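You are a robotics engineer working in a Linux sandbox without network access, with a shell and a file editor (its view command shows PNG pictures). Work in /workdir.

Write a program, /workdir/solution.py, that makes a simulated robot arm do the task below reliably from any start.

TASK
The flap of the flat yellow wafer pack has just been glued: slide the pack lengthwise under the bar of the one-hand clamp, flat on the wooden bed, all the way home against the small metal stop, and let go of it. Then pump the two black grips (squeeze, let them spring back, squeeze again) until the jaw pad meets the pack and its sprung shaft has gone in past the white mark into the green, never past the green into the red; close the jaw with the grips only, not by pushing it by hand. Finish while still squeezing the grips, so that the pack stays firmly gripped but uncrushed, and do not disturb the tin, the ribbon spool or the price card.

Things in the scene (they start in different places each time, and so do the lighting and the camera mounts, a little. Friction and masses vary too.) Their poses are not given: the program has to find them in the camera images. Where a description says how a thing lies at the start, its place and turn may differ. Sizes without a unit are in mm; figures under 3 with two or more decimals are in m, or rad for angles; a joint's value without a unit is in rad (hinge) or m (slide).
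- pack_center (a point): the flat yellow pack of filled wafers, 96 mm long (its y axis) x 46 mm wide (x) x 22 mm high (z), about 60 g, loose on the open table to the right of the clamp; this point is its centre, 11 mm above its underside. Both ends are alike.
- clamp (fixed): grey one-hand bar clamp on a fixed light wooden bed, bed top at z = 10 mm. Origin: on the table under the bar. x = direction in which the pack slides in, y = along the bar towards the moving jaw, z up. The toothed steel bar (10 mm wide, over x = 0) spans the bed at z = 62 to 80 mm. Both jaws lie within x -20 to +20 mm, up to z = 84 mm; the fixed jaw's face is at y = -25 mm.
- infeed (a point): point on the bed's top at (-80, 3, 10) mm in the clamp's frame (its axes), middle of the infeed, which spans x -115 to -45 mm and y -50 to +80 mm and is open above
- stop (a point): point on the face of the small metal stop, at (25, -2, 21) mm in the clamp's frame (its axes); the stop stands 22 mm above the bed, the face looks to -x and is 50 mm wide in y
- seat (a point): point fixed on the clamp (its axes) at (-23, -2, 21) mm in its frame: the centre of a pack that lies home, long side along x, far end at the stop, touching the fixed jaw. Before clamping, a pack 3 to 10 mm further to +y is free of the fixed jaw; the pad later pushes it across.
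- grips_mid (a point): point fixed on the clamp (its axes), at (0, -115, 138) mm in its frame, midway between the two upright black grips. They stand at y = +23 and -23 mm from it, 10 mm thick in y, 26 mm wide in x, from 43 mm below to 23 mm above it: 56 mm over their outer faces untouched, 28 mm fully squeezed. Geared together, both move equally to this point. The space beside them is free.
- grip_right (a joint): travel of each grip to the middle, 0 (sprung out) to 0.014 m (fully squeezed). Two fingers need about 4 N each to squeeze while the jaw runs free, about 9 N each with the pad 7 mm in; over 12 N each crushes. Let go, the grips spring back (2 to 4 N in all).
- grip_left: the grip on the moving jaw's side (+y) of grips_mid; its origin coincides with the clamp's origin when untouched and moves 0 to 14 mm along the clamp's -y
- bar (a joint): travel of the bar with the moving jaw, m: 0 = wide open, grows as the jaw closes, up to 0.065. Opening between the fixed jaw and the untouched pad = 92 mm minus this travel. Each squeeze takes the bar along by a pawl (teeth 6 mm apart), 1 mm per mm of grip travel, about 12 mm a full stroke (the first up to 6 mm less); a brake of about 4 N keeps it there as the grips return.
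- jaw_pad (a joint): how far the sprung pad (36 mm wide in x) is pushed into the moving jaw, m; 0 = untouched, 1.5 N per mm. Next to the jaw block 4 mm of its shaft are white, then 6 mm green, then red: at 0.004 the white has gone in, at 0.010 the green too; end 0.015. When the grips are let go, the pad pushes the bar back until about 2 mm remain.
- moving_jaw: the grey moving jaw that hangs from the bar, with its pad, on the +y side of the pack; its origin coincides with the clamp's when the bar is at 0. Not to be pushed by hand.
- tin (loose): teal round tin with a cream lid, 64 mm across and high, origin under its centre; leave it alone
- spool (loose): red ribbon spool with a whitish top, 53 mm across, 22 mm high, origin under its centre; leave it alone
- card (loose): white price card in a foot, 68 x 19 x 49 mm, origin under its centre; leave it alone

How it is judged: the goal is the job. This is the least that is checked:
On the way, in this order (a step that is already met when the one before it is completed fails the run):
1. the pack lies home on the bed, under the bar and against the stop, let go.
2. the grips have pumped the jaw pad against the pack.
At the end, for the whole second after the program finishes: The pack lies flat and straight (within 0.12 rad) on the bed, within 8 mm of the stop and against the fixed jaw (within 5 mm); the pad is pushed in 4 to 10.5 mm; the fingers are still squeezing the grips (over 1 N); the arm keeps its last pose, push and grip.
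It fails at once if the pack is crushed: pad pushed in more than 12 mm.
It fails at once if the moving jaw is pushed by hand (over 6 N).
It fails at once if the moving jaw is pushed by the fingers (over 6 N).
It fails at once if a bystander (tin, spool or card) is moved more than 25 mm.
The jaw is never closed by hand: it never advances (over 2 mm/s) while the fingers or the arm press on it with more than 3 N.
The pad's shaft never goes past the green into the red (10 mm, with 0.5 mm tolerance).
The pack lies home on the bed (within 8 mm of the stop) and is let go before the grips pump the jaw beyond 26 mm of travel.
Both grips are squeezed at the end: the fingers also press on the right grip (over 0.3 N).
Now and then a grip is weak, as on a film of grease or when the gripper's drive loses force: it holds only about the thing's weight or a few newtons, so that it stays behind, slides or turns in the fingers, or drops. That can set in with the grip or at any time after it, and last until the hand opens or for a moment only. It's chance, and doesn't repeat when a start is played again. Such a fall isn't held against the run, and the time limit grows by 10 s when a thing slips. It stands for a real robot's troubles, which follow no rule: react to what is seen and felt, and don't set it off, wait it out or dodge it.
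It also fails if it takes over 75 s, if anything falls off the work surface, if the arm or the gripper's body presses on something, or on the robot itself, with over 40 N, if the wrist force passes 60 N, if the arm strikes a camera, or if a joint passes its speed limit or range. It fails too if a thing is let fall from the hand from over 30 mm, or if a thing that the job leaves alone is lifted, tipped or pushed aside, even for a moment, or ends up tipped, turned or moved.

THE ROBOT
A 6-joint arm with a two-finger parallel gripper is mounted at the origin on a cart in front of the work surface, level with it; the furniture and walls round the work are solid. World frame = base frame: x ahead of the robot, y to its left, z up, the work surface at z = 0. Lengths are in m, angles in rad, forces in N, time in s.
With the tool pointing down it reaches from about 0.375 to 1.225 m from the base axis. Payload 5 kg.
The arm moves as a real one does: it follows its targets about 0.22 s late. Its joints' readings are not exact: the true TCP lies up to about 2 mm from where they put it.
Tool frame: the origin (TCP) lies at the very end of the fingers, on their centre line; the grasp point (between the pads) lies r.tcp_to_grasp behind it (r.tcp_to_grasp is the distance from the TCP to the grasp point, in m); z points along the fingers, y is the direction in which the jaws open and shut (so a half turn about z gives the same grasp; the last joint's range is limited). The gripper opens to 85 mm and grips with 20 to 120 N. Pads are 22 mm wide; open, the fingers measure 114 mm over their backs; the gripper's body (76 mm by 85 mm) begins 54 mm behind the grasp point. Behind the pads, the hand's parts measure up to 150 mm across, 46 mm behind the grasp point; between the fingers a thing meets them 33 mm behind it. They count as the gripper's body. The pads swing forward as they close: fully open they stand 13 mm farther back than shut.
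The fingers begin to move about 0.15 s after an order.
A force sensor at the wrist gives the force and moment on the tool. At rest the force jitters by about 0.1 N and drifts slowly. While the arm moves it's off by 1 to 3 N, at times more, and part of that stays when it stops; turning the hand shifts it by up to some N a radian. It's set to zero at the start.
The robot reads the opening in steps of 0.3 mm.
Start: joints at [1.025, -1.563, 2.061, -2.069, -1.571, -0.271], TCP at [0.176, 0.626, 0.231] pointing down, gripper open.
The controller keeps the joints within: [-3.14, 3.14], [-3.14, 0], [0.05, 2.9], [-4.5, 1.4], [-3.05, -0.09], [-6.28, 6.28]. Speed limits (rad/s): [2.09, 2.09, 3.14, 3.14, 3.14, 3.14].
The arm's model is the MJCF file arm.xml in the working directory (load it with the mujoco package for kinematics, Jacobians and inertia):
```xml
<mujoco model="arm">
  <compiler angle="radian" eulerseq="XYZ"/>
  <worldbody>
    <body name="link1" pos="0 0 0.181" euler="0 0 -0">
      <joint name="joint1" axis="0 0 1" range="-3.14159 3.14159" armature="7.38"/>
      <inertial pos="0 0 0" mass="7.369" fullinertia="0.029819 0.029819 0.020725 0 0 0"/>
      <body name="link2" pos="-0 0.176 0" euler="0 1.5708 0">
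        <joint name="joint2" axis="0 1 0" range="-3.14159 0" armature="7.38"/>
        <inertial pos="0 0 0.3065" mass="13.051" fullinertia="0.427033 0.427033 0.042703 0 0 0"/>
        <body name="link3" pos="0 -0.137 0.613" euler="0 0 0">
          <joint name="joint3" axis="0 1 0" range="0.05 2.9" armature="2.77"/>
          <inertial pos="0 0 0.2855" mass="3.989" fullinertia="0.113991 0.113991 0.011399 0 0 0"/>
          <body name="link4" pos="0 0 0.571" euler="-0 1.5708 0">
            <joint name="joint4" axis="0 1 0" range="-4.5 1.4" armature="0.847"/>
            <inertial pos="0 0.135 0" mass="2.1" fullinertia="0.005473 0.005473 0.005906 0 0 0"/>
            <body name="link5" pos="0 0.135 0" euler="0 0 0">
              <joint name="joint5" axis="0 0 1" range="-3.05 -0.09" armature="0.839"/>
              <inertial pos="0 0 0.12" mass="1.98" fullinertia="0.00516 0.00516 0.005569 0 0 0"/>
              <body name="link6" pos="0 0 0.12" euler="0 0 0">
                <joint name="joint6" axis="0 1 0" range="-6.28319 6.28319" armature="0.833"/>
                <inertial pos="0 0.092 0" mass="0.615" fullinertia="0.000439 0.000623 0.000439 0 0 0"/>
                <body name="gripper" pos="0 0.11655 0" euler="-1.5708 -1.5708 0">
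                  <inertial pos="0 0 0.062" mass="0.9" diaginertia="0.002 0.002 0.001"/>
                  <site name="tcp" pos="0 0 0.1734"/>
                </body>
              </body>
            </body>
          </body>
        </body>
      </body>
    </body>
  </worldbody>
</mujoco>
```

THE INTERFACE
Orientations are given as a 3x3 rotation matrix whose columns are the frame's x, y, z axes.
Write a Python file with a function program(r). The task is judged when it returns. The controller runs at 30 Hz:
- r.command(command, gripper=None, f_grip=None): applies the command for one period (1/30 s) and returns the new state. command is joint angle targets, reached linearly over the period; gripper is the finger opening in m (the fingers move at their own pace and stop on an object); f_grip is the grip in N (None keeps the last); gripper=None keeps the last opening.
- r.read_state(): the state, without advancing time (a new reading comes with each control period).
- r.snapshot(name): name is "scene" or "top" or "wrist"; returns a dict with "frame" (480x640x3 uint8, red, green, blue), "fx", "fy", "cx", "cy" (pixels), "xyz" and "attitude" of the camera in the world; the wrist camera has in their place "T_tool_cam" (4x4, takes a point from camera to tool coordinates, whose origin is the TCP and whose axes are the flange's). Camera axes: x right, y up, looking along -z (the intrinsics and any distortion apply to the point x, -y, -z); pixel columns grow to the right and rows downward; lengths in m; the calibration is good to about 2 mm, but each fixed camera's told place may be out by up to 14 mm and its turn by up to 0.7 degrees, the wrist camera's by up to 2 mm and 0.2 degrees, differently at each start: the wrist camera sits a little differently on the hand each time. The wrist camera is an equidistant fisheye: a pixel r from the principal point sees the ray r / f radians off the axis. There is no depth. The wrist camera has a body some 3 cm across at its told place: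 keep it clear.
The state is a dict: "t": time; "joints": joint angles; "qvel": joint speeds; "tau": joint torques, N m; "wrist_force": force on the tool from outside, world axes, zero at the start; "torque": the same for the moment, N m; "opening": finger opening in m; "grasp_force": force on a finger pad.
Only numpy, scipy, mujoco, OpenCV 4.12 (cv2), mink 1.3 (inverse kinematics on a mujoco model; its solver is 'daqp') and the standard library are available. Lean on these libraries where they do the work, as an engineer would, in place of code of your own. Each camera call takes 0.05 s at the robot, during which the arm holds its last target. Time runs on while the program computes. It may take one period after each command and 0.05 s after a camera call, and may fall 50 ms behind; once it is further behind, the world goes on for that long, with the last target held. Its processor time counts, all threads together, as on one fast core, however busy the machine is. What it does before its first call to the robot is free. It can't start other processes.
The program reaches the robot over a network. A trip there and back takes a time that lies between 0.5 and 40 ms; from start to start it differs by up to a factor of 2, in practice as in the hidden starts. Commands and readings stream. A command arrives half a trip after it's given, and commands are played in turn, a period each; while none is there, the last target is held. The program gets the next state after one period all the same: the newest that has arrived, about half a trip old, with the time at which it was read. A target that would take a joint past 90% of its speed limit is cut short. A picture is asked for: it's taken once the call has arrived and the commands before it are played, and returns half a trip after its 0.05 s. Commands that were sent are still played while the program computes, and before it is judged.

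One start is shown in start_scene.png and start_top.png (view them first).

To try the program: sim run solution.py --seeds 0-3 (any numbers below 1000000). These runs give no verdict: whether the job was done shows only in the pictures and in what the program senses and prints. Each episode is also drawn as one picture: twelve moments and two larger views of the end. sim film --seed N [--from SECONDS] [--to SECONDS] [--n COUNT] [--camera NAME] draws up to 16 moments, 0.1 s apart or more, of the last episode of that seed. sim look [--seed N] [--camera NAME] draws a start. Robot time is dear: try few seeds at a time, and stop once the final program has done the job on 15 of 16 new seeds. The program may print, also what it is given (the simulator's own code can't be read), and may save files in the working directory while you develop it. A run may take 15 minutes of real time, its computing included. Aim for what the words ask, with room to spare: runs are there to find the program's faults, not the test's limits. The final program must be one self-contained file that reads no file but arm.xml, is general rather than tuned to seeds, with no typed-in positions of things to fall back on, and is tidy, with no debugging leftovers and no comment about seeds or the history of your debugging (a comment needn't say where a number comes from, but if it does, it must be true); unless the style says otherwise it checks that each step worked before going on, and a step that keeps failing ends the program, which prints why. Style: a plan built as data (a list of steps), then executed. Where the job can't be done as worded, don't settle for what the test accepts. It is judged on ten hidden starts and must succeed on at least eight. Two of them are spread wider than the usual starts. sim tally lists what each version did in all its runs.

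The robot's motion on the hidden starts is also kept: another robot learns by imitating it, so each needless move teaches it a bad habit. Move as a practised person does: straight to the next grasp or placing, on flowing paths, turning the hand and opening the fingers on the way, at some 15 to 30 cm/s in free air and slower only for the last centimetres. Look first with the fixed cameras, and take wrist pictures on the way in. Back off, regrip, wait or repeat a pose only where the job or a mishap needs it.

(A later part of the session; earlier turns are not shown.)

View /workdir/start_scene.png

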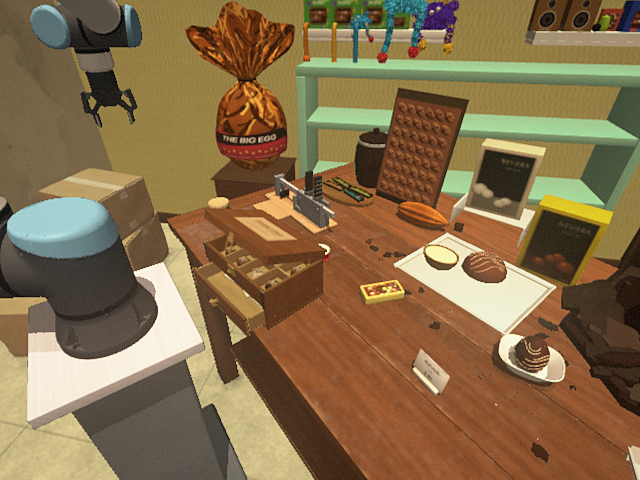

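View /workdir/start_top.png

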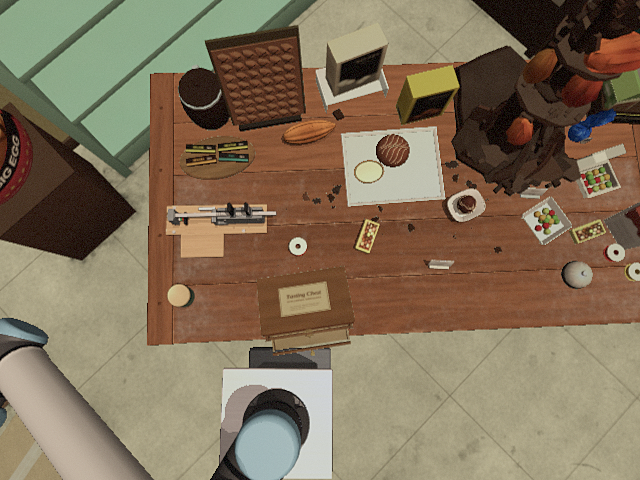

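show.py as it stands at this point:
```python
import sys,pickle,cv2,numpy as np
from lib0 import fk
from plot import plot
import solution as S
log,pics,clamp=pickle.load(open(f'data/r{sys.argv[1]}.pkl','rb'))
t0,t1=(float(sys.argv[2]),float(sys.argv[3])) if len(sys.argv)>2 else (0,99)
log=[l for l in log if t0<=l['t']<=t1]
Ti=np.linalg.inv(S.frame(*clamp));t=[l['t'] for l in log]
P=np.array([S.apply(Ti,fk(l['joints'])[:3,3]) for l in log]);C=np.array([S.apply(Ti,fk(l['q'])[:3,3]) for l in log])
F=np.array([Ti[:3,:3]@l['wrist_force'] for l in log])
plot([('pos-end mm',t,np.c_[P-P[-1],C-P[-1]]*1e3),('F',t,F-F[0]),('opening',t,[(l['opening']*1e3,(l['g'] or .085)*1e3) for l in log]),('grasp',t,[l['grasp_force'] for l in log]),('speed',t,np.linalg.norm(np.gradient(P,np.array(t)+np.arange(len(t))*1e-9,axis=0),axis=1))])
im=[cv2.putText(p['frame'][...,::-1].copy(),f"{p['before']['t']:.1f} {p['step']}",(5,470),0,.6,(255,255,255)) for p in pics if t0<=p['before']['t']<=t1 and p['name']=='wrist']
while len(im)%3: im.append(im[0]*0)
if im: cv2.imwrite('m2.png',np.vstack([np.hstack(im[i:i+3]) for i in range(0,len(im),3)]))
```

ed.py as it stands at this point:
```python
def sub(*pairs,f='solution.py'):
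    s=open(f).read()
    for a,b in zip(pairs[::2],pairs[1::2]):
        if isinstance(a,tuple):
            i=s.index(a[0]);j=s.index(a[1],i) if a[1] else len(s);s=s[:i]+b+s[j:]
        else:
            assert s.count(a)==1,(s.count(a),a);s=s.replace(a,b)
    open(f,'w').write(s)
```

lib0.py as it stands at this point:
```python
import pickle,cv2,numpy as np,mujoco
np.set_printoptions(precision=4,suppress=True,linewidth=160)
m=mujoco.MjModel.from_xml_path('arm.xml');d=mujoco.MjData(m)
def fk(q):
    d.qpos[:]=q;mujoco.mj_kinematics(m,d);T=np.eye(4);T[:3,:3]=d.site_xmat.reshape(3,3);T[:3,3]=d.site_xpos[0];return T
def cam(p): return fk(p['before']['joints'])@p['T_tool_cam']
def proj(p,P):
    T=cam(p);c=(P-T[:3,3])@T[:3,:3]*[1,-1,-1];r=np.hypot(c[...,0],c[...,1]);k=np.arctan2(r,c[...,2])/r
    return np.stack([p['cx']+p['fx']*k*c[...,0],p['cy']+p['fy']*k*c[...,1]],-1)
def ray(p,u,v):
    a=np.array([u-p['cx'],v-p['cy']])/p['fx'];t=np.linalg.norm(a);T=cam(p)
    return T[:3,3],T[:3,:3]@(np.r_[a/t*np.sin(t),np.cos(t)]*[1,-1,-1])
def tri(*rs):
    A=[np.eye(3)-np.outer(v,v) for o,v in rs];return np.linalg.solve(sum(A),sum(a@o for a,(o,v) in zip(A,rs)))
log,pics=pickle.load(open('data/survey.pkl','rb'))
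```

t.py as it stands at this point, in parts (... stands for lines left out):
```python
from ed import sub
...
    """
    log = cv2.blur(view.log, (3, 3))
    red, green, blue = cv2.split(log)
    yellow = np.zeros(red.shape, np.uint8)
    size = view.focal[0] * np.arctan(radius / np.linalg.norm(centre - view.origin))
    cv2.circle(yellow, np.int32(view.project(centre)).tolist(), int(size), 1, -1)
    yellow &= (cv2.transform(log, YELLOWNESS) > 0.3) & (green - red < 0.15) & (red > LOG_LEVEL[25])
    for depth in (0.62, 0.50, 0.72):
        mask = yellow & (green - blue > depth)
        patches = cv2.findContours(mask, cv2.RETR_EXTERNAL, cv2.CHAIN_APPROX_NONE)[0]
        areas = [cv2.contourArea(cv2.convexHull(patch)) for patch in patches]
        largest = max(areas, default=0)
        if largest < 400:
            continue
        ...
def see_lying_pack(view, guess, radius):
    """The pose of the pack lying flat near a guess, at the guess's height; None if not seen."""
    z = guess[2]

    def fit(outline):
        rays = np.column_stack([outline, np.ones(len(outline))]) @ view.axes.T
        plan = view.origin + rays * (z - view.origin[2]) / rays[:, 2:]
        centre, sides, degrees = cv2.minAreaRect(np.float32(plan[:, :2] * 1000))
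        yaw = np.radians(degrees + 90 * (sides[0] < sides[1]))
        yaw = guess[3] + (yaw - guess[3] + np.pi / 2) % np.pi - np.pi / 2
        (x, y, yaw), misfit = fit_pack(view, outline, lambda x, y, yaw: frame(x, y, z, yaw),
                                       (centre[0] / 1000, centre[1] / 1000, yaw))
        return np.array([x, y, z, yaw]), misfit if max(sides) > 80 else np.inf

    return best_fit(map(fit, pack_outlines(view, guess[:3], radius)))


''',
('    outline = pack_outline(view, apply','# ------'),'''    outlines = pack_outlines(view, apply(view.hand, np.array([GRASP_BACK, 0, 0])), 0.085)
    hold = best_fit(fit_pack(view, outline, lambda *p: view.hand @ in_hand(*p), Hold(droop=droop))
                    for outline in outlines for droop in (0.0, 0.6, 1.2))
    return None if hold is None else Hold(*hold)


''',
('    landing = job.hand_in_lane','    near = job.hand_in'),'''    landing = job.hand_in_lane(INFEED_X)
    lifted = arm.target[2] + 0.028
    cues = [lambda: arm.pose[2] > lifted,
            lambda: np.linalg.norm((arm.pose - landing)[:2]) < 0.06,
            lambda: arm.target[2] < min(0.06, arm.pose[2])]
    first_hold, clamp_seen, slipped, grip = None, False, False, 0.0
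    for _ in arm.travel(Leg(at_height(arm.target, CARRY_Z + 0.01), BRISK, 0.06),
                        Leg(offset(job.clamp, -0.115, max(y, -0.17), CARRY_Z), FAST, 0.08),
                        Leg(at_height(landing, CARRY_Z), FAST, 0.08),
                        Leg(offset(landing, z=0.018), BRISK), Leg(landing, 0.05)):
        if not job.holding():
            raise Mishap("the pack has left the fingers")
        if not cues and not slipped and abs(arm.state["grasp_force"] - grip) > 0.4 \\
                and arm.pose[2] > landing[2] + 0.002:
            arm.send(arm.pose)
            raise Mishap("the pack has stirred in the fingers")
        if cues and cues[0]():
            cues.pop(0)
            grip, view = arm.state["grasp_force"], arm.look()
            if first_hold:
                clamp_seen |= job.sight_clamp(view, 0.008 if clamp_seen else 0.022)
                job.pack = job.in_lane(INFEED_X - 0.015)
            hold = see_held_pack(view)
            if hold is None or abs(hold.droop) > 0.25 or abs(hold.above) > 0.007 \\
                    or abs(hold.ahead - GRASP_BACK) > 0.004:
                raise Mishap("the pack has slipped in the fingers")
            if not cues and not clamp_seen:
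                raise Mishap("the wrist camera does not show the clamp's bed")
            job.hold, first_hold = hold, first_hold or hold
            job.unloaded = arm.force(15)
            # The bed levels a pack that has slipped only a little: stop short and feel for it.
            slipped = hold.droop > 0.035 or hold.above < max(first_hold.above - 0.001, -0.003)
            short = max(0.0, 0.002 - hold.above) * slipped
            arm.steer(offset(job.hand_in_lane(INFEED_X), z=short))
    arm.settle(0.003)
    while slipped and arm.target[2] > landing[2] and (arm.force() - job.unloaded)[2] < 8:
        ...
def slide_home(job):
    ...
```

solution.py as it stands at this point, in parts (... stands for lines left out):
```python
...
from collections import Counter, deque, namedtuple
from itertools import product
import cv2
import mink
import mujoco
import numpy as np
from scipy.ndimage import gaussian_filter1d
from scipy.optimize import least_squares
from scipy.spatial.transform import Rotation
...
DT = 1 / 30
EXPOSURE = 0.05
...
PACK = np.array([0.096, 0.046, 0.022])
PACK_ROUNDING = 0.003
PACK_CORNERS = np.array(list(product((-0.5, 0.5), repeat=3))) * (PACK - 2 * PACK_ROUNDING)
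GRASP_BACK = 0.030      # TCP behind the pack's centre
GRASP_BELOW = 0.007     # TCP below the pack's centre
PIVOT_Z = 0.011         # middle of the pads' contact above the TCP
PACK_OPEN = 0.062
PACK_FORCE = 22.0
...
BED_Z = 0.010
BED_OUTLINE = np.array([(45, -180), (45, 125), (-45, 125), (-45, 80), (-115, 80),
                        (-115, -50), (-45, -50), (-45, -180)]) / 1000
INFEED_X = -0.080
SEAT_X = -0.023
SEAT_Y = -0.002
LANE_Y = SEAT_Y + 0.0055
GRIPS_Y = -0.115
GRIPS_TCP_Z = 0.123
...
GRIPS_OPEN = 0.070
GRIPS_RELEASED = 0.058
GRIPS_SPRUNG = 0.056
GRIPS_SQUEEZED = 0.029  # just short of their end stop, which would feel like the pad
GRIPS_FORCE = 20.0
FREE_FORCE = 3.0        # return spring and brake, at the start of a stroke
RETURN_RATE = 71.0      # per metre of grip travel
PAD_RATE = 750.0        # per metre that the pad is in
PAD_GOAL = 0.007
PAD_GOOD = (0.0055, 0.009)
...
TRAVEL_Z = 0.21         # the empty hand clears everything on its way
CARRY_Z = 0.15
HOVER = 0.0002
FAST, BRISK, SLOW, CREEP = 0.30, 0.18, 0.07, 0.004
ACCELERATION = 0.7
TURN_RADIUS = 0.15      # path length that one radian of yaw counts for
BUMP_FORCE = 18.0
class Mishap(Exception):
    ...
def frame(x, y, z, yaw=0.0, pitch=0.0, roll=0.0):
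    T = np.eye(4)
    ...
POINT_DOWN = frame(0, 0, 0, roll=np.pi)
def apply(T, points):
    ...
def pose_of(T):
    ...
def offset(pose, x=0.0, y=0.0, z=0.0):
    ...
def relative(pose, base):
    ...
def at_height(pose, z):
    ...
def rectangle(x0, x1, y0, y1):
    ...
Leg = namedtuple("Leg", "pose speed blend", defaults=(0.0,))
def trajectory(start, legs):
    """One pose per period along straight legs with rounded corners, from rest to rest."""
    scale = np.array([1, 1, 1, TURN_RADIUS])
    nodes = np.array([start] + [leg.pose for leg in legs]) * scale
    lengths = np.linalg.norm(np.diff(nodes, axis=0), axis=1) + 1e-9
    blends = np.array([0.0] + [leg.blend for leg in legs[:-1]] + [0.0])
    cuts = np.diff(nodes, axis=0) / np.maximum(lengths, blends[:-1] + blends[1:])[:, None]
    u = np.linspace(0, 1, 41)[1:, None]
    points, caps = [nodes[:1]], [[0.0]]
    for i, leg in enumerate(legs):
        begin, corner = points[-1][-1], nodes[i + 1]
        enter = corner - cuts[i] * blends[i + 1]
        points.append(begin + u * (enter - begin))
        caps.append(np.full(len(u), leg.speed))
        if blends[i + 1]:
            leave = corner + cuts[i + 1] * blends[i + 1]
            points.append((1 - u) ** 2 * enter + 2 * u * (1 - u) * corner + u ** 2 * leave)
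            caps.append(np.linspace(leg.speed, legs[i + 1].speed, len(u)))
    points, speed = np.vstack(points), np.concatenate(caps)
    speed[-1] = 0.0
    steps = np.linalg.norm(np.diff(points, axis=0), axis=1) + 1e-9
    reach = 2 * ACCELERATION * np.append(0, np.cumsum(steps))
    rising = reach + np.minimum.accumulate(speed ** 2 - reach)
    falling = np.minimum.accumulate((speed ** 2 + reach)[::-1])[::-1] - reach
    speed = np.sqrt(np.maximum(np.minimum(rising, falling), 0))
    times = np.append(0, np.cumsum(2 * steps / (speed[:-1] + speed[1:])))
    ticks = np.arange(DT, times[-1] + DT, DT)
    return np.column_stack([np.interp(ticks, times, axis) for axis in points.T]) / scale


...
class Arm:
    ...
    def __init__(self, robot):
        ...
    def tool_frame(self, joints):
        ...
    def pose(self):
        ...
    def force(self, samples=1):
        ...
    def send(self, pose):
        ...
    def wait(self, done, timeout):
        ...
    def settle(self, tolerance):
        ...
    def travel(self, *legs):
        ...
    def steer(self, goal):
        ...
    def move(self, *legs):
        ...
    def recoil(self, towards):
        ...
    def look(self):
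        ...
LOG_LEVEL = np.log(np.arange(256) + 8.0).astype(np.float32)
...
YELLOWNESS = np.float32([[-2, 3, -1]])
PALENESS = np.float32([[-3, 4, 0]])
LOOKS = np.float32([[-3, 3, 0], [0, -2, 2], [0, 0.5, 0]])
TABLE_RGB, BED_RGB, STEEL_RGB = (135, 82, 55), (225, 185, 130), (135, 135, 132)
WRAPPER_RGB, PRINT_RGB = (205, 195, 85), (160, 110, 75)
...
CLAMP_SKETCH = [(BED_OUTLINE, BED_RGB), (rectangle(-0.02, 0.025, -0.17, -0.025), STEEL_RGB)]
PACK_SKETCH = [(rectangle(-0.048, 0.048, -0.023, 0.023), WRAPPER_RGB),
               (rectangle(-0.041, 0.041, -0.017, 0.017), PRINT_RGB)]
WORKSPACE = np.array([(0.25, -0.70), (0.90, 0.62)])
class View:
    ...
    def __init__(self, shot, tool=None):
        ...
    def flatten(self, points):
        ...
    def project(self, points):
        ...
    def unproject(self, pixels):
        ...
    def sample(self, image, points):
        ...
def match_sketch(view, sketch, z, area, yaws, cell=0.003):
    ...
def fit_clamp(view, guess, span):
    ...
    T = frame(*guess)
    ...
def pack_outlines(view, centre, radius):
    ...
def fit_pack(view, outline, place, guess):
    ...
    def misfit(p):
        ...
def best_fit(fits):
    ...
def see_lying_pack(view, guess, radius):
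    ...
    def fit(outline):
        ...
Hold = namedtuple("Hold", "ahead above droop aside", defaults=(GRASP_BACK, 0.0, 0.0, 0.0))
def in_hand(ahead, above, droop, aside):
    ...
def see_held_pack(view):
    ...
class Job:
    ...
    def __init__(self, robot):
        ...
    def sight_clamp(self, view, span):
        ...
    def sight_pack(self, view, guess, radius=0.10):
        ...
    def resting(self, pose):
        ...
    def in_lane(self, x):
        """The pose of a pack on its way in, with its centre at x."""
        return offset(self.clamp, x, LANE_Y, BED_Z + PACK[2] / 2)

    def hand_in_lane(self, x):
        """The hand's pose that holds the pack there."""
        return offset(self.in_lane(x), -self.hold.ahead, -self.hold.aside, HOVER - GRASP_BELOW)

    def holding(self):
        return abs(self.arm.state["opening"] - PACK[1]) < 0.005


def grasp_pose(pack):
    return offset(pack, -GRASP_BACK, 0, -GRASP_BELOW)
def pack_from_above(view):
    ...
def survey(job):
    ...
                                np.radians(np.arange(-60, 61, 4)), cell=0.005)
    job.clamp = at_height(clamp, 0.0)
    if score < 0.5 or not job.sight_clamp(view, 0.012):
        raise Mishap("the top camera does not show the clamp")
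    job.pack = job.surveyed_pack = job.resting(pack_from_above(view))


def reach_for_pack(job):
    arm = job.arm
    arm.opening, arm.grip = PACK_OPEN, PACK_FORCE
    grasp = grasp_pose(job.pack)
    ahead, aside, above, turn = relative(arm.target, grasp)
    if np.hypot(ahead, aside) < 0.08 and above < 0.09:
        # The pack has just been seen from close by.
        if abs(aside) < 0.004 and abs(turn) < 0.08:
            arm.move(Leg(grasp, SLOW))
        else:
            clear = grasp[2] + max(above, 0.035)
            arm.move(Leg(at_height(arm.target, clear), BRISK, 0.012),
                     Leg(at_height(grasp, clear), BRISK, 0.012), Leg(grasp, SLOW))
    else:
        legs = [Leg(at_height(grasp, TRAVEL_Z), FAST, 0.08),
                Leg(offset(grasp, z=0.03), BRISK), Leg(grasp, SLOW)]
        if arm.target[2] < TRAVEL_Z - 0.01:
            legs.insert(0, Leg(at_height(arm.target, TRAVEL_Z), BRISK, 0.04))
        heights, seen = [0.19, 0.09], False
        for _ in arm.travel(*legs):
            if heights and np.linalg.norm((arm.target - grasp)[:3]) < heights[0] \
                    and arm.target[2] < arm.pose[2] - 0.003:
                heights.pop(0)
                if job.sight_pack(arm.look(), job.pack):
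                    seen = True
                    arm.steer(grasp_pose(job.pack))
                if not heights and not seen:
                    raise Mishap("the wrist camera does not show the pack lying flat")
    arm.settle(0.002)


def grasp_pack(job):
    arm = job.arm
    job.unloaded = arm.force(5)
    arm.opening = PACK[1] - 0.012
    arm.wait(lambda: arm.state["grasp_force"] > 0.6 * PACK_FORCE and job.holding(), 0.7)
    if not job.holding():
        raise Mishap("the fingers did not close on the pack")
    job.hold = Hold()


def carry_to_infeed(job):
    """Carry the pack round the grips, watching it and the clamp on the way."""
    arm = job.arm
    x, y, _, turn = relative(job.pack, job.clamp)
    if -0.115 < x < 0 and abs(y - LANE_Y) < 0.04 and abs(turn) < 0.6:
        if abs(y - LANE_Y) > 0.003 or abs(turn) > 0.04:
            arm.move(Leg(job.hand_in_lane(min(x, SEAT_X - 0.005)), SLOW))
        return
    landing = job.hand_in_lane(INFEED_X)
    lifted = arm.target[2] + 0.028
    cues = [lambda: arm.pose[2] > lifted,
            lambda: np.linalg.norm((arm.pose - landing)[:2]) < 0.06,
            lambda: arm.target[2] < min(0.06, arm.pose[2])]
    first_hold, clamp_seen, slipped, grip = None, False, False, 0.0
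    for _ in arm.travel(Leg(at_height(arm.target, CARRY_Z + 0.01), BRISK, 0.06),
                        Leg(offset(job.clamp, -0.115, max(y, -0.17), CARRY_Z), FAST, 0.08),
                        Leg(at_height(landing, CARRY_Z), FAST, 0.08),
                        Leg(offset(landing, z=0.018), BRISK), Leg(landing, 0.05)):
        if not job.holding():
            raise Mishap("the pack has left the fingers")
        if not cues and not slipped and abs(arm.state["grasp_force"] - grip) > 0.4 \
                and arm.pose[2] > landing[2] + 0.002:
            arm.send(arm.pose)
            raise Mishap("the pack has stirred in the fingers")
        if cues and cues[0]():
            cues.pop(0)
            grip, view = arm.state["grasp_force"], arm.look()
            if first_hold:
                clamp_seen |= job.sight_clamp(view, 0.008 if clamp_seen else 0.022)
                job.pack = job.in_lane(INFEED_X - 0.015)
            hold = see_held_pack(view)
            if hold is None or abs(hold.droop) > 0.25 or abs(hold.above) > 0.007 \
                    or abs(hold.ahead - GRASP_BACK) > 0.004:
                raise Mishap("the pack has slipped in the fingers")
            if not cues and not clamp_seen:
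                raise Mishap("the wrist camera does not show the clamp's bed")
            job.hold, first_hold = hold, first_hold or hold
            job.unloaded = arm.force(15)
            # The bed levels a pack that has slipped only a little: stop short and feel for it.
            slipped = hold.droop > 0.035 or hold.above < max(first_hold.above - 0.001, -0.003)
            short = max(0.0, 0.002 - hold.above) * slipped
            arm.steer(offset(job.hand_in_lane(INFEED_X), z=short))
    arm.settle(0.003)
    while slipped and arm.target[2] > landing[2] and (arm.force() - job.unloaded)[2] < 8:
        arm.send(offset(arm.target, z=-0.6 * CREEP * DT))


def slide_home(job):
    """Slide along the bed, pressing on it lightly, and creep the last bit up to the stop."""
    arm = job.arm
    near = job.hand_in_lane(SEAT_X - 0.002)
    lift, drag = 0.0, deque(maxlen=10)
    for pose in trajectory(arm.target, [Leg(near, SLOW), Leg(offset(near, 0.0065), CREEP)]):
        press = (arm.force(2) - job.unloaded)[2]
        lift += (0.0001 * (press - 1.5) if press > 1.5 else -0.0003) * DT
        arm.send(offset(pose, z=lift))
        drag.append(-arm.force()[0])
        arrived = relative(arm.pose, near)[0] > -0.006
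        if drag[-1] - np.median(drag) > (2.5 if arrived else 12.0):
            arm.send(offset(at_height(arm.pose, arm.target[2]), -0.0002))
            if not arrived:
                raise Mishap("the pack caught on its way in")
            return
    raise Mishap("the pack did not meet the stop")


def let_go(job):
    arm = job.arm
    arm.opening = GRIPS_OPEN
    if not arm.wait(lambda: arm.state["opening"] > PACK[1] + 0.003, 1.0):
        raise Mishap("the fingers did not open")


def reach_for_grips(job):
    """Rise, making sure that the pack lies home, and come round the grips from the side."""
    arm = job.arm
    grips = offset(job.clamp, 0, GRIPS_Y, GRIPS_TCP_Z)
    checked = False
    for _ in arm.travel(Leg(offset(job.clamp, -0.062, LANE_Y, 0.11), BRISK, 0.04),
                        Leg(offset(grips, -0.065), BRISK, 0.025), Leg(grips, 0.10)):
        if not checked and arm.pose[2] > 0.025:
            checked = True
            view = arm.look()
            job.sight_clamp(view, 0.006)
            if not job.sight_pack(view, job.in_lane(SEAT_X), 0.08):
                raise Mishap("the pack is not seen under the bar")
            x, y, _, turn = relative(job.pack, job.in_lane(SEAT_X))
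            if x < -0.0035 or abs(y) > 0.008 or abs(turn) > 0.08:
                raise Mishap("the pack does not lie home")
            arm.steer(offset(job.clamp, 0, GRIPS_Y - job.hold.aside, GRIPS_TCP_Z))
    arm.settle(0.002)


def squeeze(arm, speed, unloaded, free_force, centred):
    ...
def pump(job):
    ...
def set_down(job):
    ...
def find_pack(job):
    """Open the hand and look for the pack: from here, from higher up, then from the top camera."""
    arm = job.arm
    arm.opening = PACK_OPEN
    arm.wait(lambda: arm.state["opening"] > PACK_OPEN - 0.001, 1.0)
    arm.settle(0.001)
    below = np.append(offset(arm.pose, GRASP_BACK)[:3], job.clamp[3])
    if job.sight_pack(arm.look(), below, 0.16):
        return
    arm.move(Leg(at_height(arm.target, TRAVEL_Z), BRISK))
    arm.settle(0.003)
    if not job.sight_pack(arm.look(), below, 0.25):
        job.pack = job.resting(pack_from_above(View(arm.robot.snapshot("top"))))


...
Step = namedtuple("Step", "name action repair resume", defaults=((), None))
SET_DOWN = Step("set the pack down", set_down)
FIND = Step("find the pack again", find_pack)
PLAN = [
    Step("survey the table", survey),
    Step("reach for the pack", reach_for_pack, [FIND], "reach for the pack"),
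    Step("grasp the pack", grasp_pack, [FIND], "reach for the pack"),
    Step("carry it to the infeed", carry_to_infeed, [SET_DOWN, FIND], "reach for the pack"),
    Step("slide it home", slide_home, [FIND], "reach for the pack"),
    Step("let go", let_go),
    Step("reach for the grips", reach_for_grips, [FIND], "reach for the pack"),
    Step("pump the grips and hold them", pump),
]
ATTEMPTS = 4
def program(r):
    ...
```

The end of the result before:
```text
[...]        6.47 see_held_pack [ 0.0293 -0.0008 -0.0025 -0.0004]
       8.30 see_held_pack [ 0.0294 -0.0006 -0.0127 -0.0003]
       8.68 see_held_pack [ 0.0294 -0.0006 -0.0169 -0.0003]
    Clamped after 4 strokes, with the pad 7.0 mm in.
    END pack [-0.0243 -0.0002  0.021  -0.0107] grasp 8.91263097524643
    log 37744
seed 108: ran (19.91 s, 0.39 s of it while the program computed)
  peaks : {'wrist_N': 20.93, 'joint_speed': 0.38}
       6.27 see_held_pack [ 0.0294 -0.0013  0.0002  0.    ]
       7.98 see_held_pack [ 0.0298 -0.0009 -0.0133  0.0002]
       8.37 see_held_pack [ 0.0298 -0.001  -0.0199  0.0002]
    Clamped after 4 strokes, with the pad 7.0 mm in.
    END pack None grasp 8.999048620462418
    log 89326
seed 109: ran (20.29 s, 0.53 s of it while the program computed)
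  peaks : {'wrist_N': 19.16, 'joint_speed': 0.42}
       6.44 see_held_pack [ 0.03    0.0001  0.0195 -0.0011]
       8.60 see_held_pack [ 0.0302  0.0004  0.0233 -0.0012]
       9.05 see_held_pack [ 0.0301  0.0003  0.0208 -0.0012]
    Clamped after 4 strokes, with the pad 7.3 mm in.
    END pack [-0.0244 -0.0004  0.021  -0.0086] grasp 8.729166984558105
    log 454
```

```bash
cd /workdir; cat > inj.sh <<'E'
# seed step delay opening duration
cat solution.py tail.py > dev_inj.py
cat >> dev_inj.py <<F
_s={}
def _inject(s,g):
    t=s.r.read_state()['t']
    if s.step.startswith('$2'): _s.setdefault('t',t)
    if 't' in _s and g is not None and g>.05: _s['off']=1
    if 't' in _s and 'off' not in _s and $3<=t-_s['t']<$3+$5: return $4
    return g
F
echo "== $*"; sim run dev_inj.py --seeds $1 | grep -v "squeeze\|fit_clamp\|^1 run" | sed 's/(forces.*limit)//' | sed '3,9d'
E
sh inj.sh 110 carry 0.5 0.0459 9; sh inj.sh 111 carry 1.0 0.047 0.3;  sh inj.sh 112 carry 1.9 0.047 0.3; sh inj.sh 113 carry 2.5 0.047 0.3; sh inj.sh 114 slide 0.2 0.047 9
```

```text
== 110 carry 0.5 0.0459 9
seed 110: ran (20.32 s, 0.4 s of it while the program computed)
  peaks : {'wrist_N': 20.82, 'joint_speed': 0.43}
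       6.51 see_held_pack [ 0.0297  0.0008 -0.0099 -0.0001]
       8.59 see_held_pack [ 0.0298  0.001  -0.0161 -0.    ]
       8.97 see_held_pack [ 0.0298  0.001  -0.0153 -0.0001]
    9.74 slide it home
    11.38 let go
    11.57 reach for the grips
       12.00 see_lying_pack [0.5791 0.1971 0.021  0.0052]
    13.80 pump the grips and hold them
    Clamped after 4 strokes, with the pad 7.0 mm in.
    END pack [-0.0245 -0.001   0.021  -0.0097] grasp 8.99626225233078
    log 26135
seed 110 drawn, picture: /workdir/pics/film_26_110.png
== 111 carry 1.0 0.047 0.3
seed 111: ran (25.53 s, 0.4 s of it while the program computed)
  peaks : {'wrist_N': 17.64, 'joint_speed': 0.39}
       6.58 see_held_pack [ 0.0297  0.0002  0.0096 -0.0003]
    'carry it to the infeed' failed: the pack has left the fingers.
    7.58 set the pack down
    7.94 find the pack again
       8.37 see_lying_pack [ 0.5381 -0.2451  0.011   0.4482]
    8.37 reach for the pack
       9.38 see_lying_pack [ 0.5375 -0.2444  0.011   0.4448]
       9.97 see_lying_pack [ 0.5369 -0.2443  0.011   0.4431]
    11.07 grasp the pack
    11.37 carry it to the infeed
       11.92 see_held_pack [ 0.0295  0.0002  0.0051 -0.0002]
       13.91 see_held_pack [ 0.0297  0.      0.0002 -0.0002]
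       14.29 see_held_pack [ 0.0296 -0.      0.0035 -0.0002]
    15.06 slide it home
    16.69 let go
    16.89 reach for the grips
       17.31 see_lying_pack [0.5536 0.2037 0.021  0.0832]
    19.11 pump the grips and hold them
    Clamped after 4 strokes, with the pad 7.2 mm in.
    END pack [-0.0245 -0.0009  0.021  -0.012 ] grasp 8.68776261806488
    log 77228
seed 111 drawn, picture: /workdir/pics/film_27_111.png
== 112 carry 1.9 0.047 0.3
seed 112: ran (27.54 s, 0.49 s of it while the program computed)
  peaks : {'wrist_N': 17.17, 'joint_speed': 0.59}
       6.62 see_held_pack [ 0.0299  0.0006  0.0151 -0.0005]
    'carry it to the infeed' failed: the pack has left the fingers.
    8.52 set the pack down
    8.92 find the pack again
       9.33 see_lying_pack [ 0.4908 -0.0186  0.011   0.8108]
    9.33 reach for the pack
       10.45 see_lying_pack [ 0.4916 -0.0198  0.011   0.8236]
       11.03 see_lying_pack [ 0.491  -0.0178  0.011   0.8069]
    12.10 grasp the pack
    12.40 carry it to the infeed
       12.96 see_held_pack [ 0.0299  0.0002  0.0091 -0.0006]
       14.67 see_held_pack [ 0.03    0.0003  0.0079 -0.0005]
       15.07 see_held_pack [ 0.03    0.0003  0.0097 -0.0005]
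    15.84 slide it home
    17.64 let go
    17.84 reach for the grips
       18.26 see_lying_pack [ 0.5801  0.2327  0.021  -0.1846]
    20.06 pump the grips and hold them
    Clamped after 5 strokes, with the pad 7.3 mm in.
    END pack [-0.0244 -0.0008  0.021  -0.0134] grasp 8.719945549964905
    log 23143
seed 112 drawn, picture: /workdir/pics/film_28_112.png
== 113 carry 2.5 0.047 0.3
seed 113: ran (23.78 s, 0.37 s of it while the program computed)
  peaks : {'wrist_N': 20.46, 'joint_speed': 0.41}
       6.74 see_held_pack [ 0.0297 -0.0001 -0.0044  0.    ]
       8.96 see_held_pack [ 0.0301 -0.0066  0.0133  0.0006]
    'carry it to the infeed' failed: the pack has left the fingers.
    9.22 set the pack down
    9.53 find the pack again
       9.94 see_lying_pack [0.4538 0.1124 0.021  0.5059]
    9.94 reach for the pack
    11.61 grasp the pack
    11.91 carry it to the infeed
    13.18 slide it home
    14.81 let go
    15.01 reach for the grips
       15.43 see_lying_pack [0.5134 0.1446 0.021  0.0644]
    17.23 pump the grips and hold them
    Clamped after 4 strokes, with the pad 7.0 mm in.
    END pack [-0.0252 -0.001   0.021  -0.0023] grasp 8.924746960401535
    log 82191
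seed 113 drawn, picture: /workdir/pics/film_29_113.png
== 114 slide 0.2 0.047 9
seed 114: ran (29.12 s, 0.42 s of it while the program computed)
  peaks : {'wrist_N': 17.22, 'joint_speed': 0.39}
       6.80 see_held_pack [ 0.0296 -0.0011 -0.0069 -0.0002]
       8.85 see_held_pack [ 0.0294 -0.0027  0.1154  0.0002]
       9.27 see_held_pack [ 0.0294 -0.0025  0.0984  0.0001]
    11.70 slide it home
    'slide it home' failed: the pack did not meet the stop.
    14.23 find the pack again
       14.56 see_lying_pack None
       16.21 see_lying_pack [0.5687 0.1332 0.021  0.0992]
    16.21 reach for the pack
       16.56 see_lying_pack [0.5687 0.1332 0.021  0.0993]
       17.14 see_lying_pack [0.5689 0.1333 0.021  0.1023]
    18.21 grasp the pack
    18.51 carry it to the infeed
    18.51 slide it home
    20.27 let go
    20.48 reach for the grips
       20.90 see_lying_pack [0.6149 0.1377 0.021  0.0954]
    22.70 pump the grips and hold them
    Clamped after 4 strokes, with the pad 7.2 mm in.
    END pack [-0.0237 -0.0003  0.021  -0.0048] grasp 8.6893992125988
    log 13771
seed 114 drawn, picture: /workdir/pics/film_30_114.png
```

```bash
cd /workdir; python show.py 13771 6 15
```

View /workdir/m1.png

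View /workdir/m2.png

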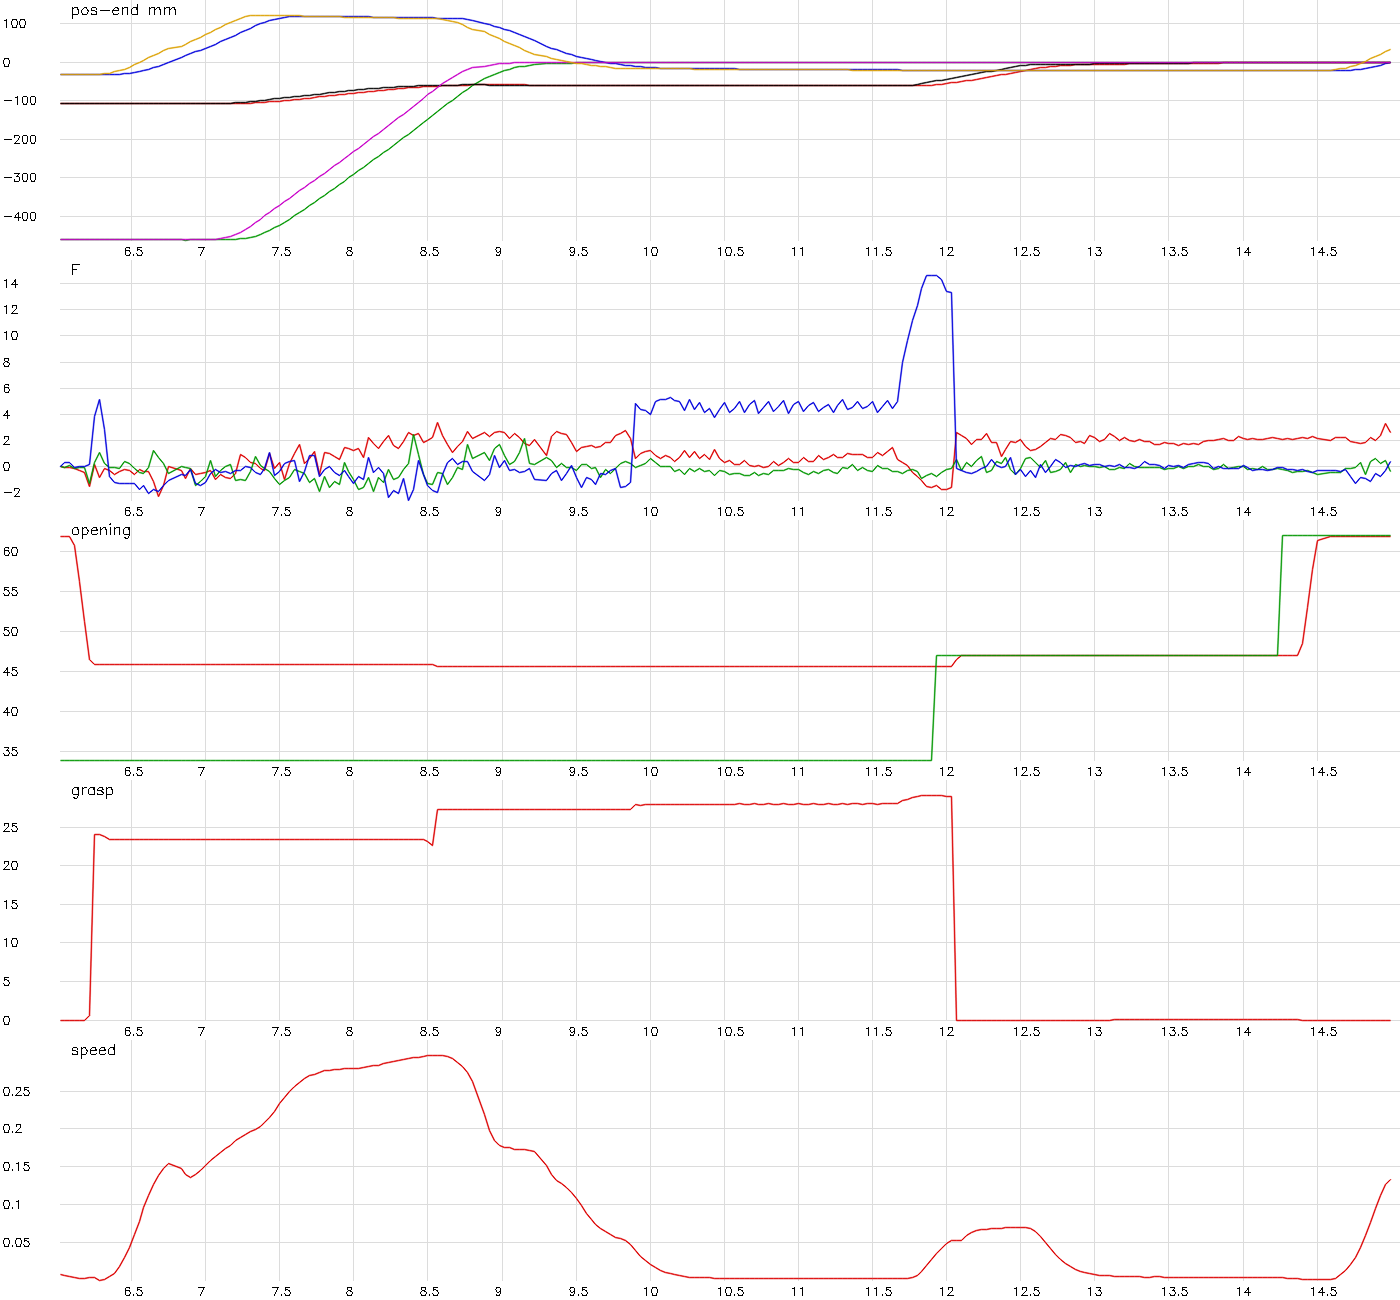

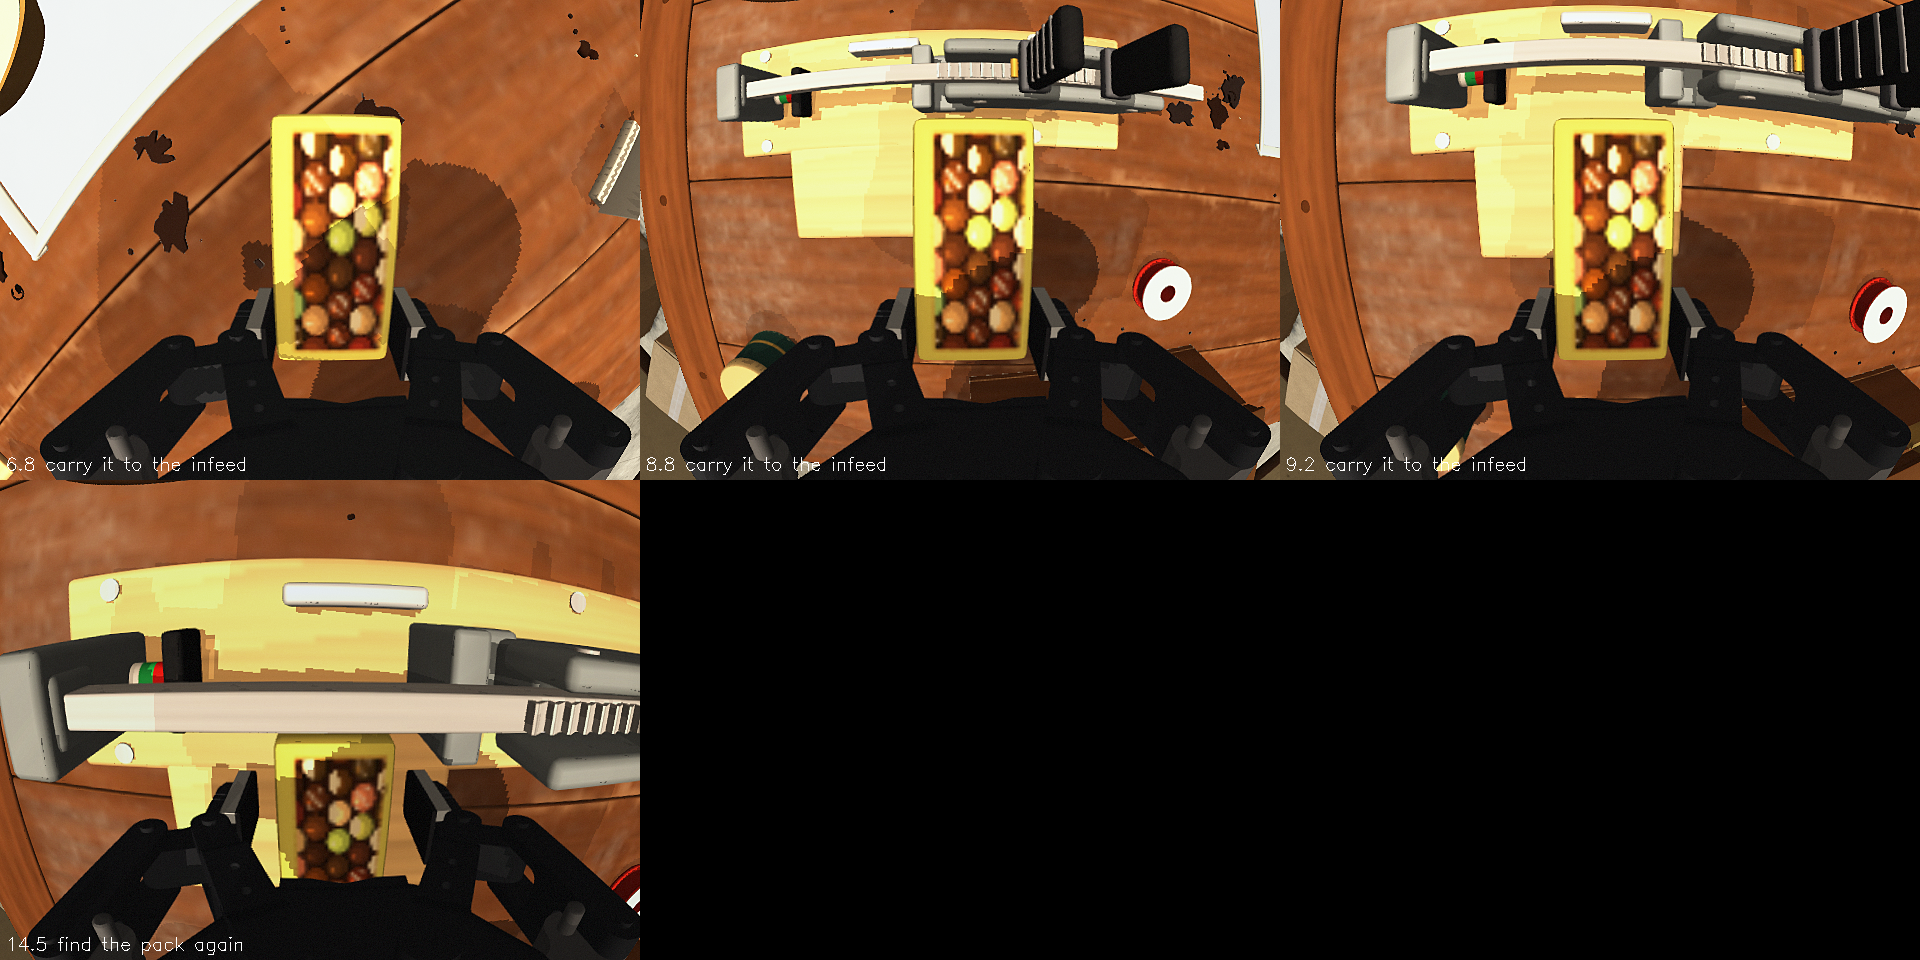

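```bash
cd /workdir; cat > t.py <<'E'
from ed import sub
sub('(0.62, 0.50, 0.72)','(0.62, 0.70, 0.50, 0.80)',
('def reach_for_pack','def let_go'),'''def reach_for_pack(job):
    """Bring the open fingers round the pack's near end, correcting by pictures on the way down."""
    arm = job.arm
    arm.opening, arm.grip = PACK_OPEN, PACK_FORCE
    grasp = grasp_pose(job.pack)
    ahead, aside, above, turn = relative(arm.target, grasp)
    close_by = np.hypot(ahead, aside) < 0.08 and above < 0.10
    if close_by and abs(aside) < 0.004 and abs(turn) < 0.08:
        legs = [Leg(grasp, SLOW)]
    else:
        clear = grasp[2] + max(above, 0.04) if close_by else TRAVEL_Z
        blend = 0.012 if close_by else 0.08
        legs = [Leg(at_height(grasp, clear), FAST, blend),
                Leg(offset(grasp, z=0.03), BRISK), Leg(grasp, SLOW)]
        if arm.target[2] < clear - 0.01:
            legs.insert(0, Leg(at_height(arm.target, clear), BRISK, blend / 2))
    ranges, seen = [] if close_by else [0.19, 0.09], False
    for _ in arm.travel(*legs):
        descending = arm.target[2] < arm.pose[2] - 0.003
        if ranges and descending and np.linalg.norm((arm.target - grasp)[:3]) < ranges[0]:
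            ranges.pop(0)
            seen |= job.sight_pack(arm.look(), job.pack)
            if not ranges and not seen:
                raise Mishap("the wrist camera does not show the pack lying flat")
            grasp = grasp_pose(job.pack)
            arm.steer(grasp)
    arm.settle(0.002)


def grasp_pack(job):
    arm = job.arm
    job.unloaded = arm.force(5)
    arm.opening = PACK[1] - 0.012
    arm.wait(lambda: arm.state["grasp_force"] > 0.6 * PACK_FORCE and job.holding(), 0.7)
    if not job.holding():
        raise Mishap("the fingers did not close on the pack")
    job.hold = Hold()


def carry_to_infeed(job):
    """Carry the pack round the grips, watching it and the clamp on the way."""
    arm = job.arm
    x, y, _, turn = relative(job.pack, job.clamp)
    if -0.115 < x < 0 and abs(y - LANE_Y) < 0.04 and abs(turn) < 0.6:
        # After a mishap it may lie there already, and only needs lining up.
        if abs(y - LANE_Y) > 0.003 or abs(turn) > 0.04:
            arm.move(Leg(job.hand_in_lane(min(x, SEAT_X - 0.005)), SLOW))
        return
    landing = job.hand_in_lane(INFEED_X)
    lifted = arm.target[2] + 0.028
    cues = [lambda: arm.pose[2] > lifted,
            lambda: np.linalg.norm((arm.pose - landing)[:2]) < 0.08,
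            lambda: arm.target[2] < min(0.06, arm.pose[2])]
    first_hold, grip, clamp_seen, slipped = None, None, False, False
    for _ in arm.travel(Leg(at_height(arm.target, CARRY_Z + 0.01), BRISK, 0.06),
                        Leg(offset(job.clamp, -0.115, max(y, -0.17), CARRY_Z), FAST, 0.08),
                        Leg(at_height(landing, CARRY_Z), FAST, 0.08),
                        Leg(offset(landing, z=0.018), BRISK), Leg(landing, 0.05)):
        if not job.holding():
            raise Mishap("the pack has left the fingers")
        # The finger force stays steady for as long as the pack does not stir.
        steady = grip is not None and abs(arm.state["grasp_force"] - grip) < 0.3
        if not (cues or slipped or steady) and arm.pose[2] > landing[2] + 0.003:
            arm.send(arm.pose)
            raise Mishap("the pack has stirred in the fingers")
        if cues and cues[0]():
            cues.pop(0)
            grip, view = arm.state["grasp_force"], arm.look()
            if first_hold:
                clamp_seen |= job.sight_clamp(view, 0.010 if clamp_seen else 0.022)
                job.pack = job.in_lane(INFEED_X - 0.015)
            hold = see_held_pack(view) or (job.hold if steady else None)
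            if hold is None or abs(hold.droop) > 0.25 or abs(hold.above) > 0.007 \\
                    or abs(hold.ahead - GRASP_BACK) > 0.004:
                raise Mishap("the pack has slipped in the fingers")
            if not cues and not clamp_seen:
                raise Mishap("the wrist camera does not show the clamp's bed")
            job.hold, first_hold = hold, first_hold or hold
            job.unloaded = arm.force(15)
            # The bed levels a pack that has slipped only a little: stop short and feel for it.
            slipped = hold.droop > 0.04 or hold.above < max(first_hold.above - 0.0012, -0.0035)
            short = max(0.0, 0.001 - hold.above) if slipped else 0.0
            arm.steer(offset(job.hand_in_lane(INFEED_X), z=short))
    arm.settle(0.003)
    while slipped and arm.target[2] > landing[2] and (arm.force() - job.unloaded)[2] < 8:
        arm.send(offset(arm.target, z=-CREEP * DT))


def slide_home(job):
    """Slide along the bed, pressing on it lightly, and creep the last bit up to the stop."""
    arm = job.arm
    near = job.hand_in_lane(SEAT_X - 0.002)
    lift, drag = 0.0, deque(maxlen=10)
    near[2] = arm.target[2]
    for pose in trajectory(arm.target, [Leg(near, SLOW), Leg(offset(near, 0.0065), CREEP)]):
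        press = (arm.force(2) - job.unloaded)[2]
        lift += (0.0001 * (press - 1.5) if press > 1.5 else -0.0003) * DT
        arm.send(offset(pose, z=lift))
        drag.append(-arm.force()[0])
        arrived = relative(arm.pose, near)[0] > -0.003
        if drag[-1] - np.median(drag) > (2.5 if arrived else 10.0):
            arm.send(offset(at_height(arm.pose, arm.target[2]), -0.0002))
            if not arrived:
                raise Mishap("the pack caught on its way in")
            return
    if not (job.sight_pack(arm.look(), job.in_lane(SEAT_X), 0.08) and job.pack_is_home()):
        raise Mishap("the pack did not meet the stop")


''',
('            if not job.sight_pack(view, job.in_lane(SEAT_X), 0.08):','                raise Mishap("the pack does not lie home")'),
'''            if job.sight_pack(view, job.in_lane(SEAT_X), 0.08) and not job.pack_is_home():
''',
'"""Rise, making sure that the pack lies home, and','"""Rise, with a look at whether the pack stayed home, and',
'come round the grips from the side','come at the grips sideways',
'''    def holding(self):''','''    def pack_is_home(self):
        x, y, _, turn = relative(self.pack, self.in_lane(SEAT_X))
        return x > -0.003 and abs(y) < 0.008 and abs(turn) < 0.08

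    def holding(self):''',
('    arm.move(Leg(at_height(arm.target, TRAVEL_Z), BRISK))','    arm.settle(0.003)\n    if not job.sight'),'''    height = arm.pose[2] + 0.05
    for _ in arm.travel(Leg(at_height(arm.target, TRAVEL_Z), BRISK)):
        if arm.pose[2] > height:
            height = np.inf
            if job.sight_pack(arm.look(), below, 0.16):
                return
''',
'''    points, speed = np.vstack(points), np.concatenate(caps)''','''    points, speed = np.vstack(points), np.concatenate(caps)''')
E
python t.py; cat > t.py <<'E'
import pickle,cv2,numpy as np,time
import solution as S
from lib0 import fk,pics
p=pics[2];base=p['frame'];dark=base.max(2)<45;dark[:285]=0
for h in [(.03,0,.4,0),(.033,-.002,.8,0),(.036,0,1.2,0),(.04,0,1.47,0)]:
    v=S.View(p,fk(p['before']['joints']));c=S.apply(v.hand@S.in_hand(*h),np.sign(S.PACK_CORNERS)*(S.PACK/2-.0005))
    pts=np.array([a+(b-a)*u for a in c for b in c for u in np.linspace(0,1,9)])
    im=base.copy();cv2.fillConvexPoly(im,cv2.convexHull(np.int32(v.project(pts).round())),(220,200,85));im[dark]=base[dark]
    print(h,np.array(S.see_held_pack(S.View(dict(p,frame=im),fk(p['before']['joints'])))))
a=np.array([.5,0,.1,0]);print(S.trajectory(a,[S.Leg(a,.1)]),S.trajectory(a,[S.Leg(a,.1,.02),S.Leg(a,.1),S.Leg(a+.001,.1)]))
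E
python t.py; sh inj.sh 115 slide 0.2 0.047 9; sh inj.sh 116 carry 0.0 0.047 0.6; sh inj.sh 117 carry 2.1 0.047 0.3;
```

```text
(0.03, 0, 0.4, 0) [ 0.0299  0.0005  0.3802 -0.    ]
(0.033, -0.002, 0.8, 0) [ 0.0323 -0.0008  0.7902 -0.    ]
(0.036, 0, 1.2, 0) [0.0333 0.0022 1.2047 0.0001]
(0.04, 0, 1.47, 0) [0.0359 0.0018 1.4739 0.    ]
[[0.5 0.  0.1 0. ]] [[0.5002 0.0002 0.1002 0.0002]
 [0.5008 0.0008 0.1008 0.0008]
 [0.501  0.001  0.101  0.001 ]]
== 115 slide 0.2 0.047 9
seed 115: ran (27.57 s, 0.39 s of it while the program computed)
  peaks : {'wrist_N': 17.33, 'joint_speed': 0.39}
       6.77 see_held_pack [ 0.0291 -0.0021 -0.01   -0.    ]
       9.03 see_held_pack [ 0.0293 -0.0019 -0.0218  0.0001]
       9.44 see_held_pack [ 0.0296 -0.0016 -0.0139  0.0001]
    10.21 slide it home
       12.80 see_lying_pack None
    'slide it home' failed: the pack did not meet the stop.
    12.80 find the pack again
       13.12 see_lying_pack None
       13.80 see_lying_pack [0.5109 0.19   0.021  0.1485]
    13.80 reach for the pack
    15.63 grasp the pack
    15.93 carry it to the infeed
    15.93 slide it home
    17.67 let go
    17.87 reach for the grips
       18.29 see_lying_pack [0.5584 0.1972 0.021  0.1458]
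    20.09 pump the grips and hold them
    Clamped after 5 strokes, with the pad 7.2 mm in.
    END pack [-0.0236  0.0003  0.021  -0.0146] grasp 8.699194192886353
    log 11518
seed 115 drawn, picture: /workdir/pics/film_31_115.png
== 116 carry 0.0 0.047 0.6
seed 116: ran (23.14 s, 0.38 s of it while the program computed)
  peaks : {'wrist_N': 20.25, 'joint_speed': 0.39}
       6.25 see_held_pack [ 0.0288 -0.0307 -0.014   0.0008]
    'carry it to the infeed' failed: the pack has slipped in the fingers.
    6.25 set the pack down
       6.57 see_held_pack [ 0.0283 -0.0645 -0.0141  0.0009]
    6.73 find the pack again
       7.15 see_lying_pack [ 0.5188 -0.2274  0.011   0.1505]
    7.15 reach for the pack
    8.45 grasp the pack
    8.75 carry it to the infeed
       9.31 see_held_pack [ 0.0297 -0.0007 -0.0119  0.0006]
       11.16 see_held_pack [ 0.03   -0.0003 -0.0078  0.0006]
       11.61 see_held_pack [ 0.0301 -0.0002 -0.0041  0.0006]
    12.38 slide it home
    14.18 let go
    14.38 reach for the grips
       14.79 see_lying_pack [0.5947 0.2207 0.021  0.1914]
    16.59 pump the grips and hold them
    Clamped after 4 strokes, with the pad 7.0 mm in.
    END pack [-0.0246 -0.0011  0.021  -0.0043] grasp 8.947774171829224
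    log 33754
seed 116 drawn, picture: /workdir/pics/film_32_116.png
== 117 carry 2.1 0.047 0.3
seed 117: ran (17.4 s, 0.43 s of it while the program computed)
  peaks : {'wrist_N': 7.24, 'joint_speed': 0.41}
       6.42 see_held_pack [ 0.0278 -0.0072 -0.1527 -0.0002]
    'carry it to the infeed' failed: the pack has slipped in the fingers.
    6.42 set the pack down
       6.75 see_held_pack [ 0.0282 -0.0065 -0.1207 -0.0001]
    8.02 find the pack again
       8.33 see_lying_pack [ 0.5087 -0.2834  0.011  -0.0823]
    8.33 reach for the pack
    8.77 grasp the pack
    9.07 carry it to the infeed
       9.67 see_held_pack [ 0.0297 -0.0081 -0.0549 -0.0003]
    'carry it to the infeed' failed: the pack has slipped in the fingers.
    9.67 set the pack down
       9.95 see_held_pack [ 0.0296 -0.0075 -0.0505 -0.0002]
    11.02 find the pack again
       11.38 see_lying_pack [ 0.5085 -0.2842  0.011  -0.0505]
    11.38 reach for the pack
    11.84 grasp the pack
    12.14 carry it to the infeed
       12.69 see_held_pack [ 0.0286 -0.0075 -0.1608 -0.0002]
    'carry it to the infeed' failed: the pack has slipped in the fingers.
    12.69 set the pack down
       13.01 see_held_pack [ 0.0288 -0.0074 -0.147  -0.0002]
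    14.38 find the pack again
       14.73 see_lying_pack [ 0.5089 -0.2846  0.011  -0.0198]
    14.73 reach for the pack
    15.20 grasp the pack
    15.50 carry it to the infeed
       16.05 see_held_pack [ 0.0288 -0.0074 -0.1465 -0.0001]
    Giving up: 'carry it to the infeed' keeps failing: the pack has slipped in the fingers.
    END pack None grasp 22.90205329656601
    log 50944
seed 117 drawn, picture: /workdir/pics/film_33_117.png
```

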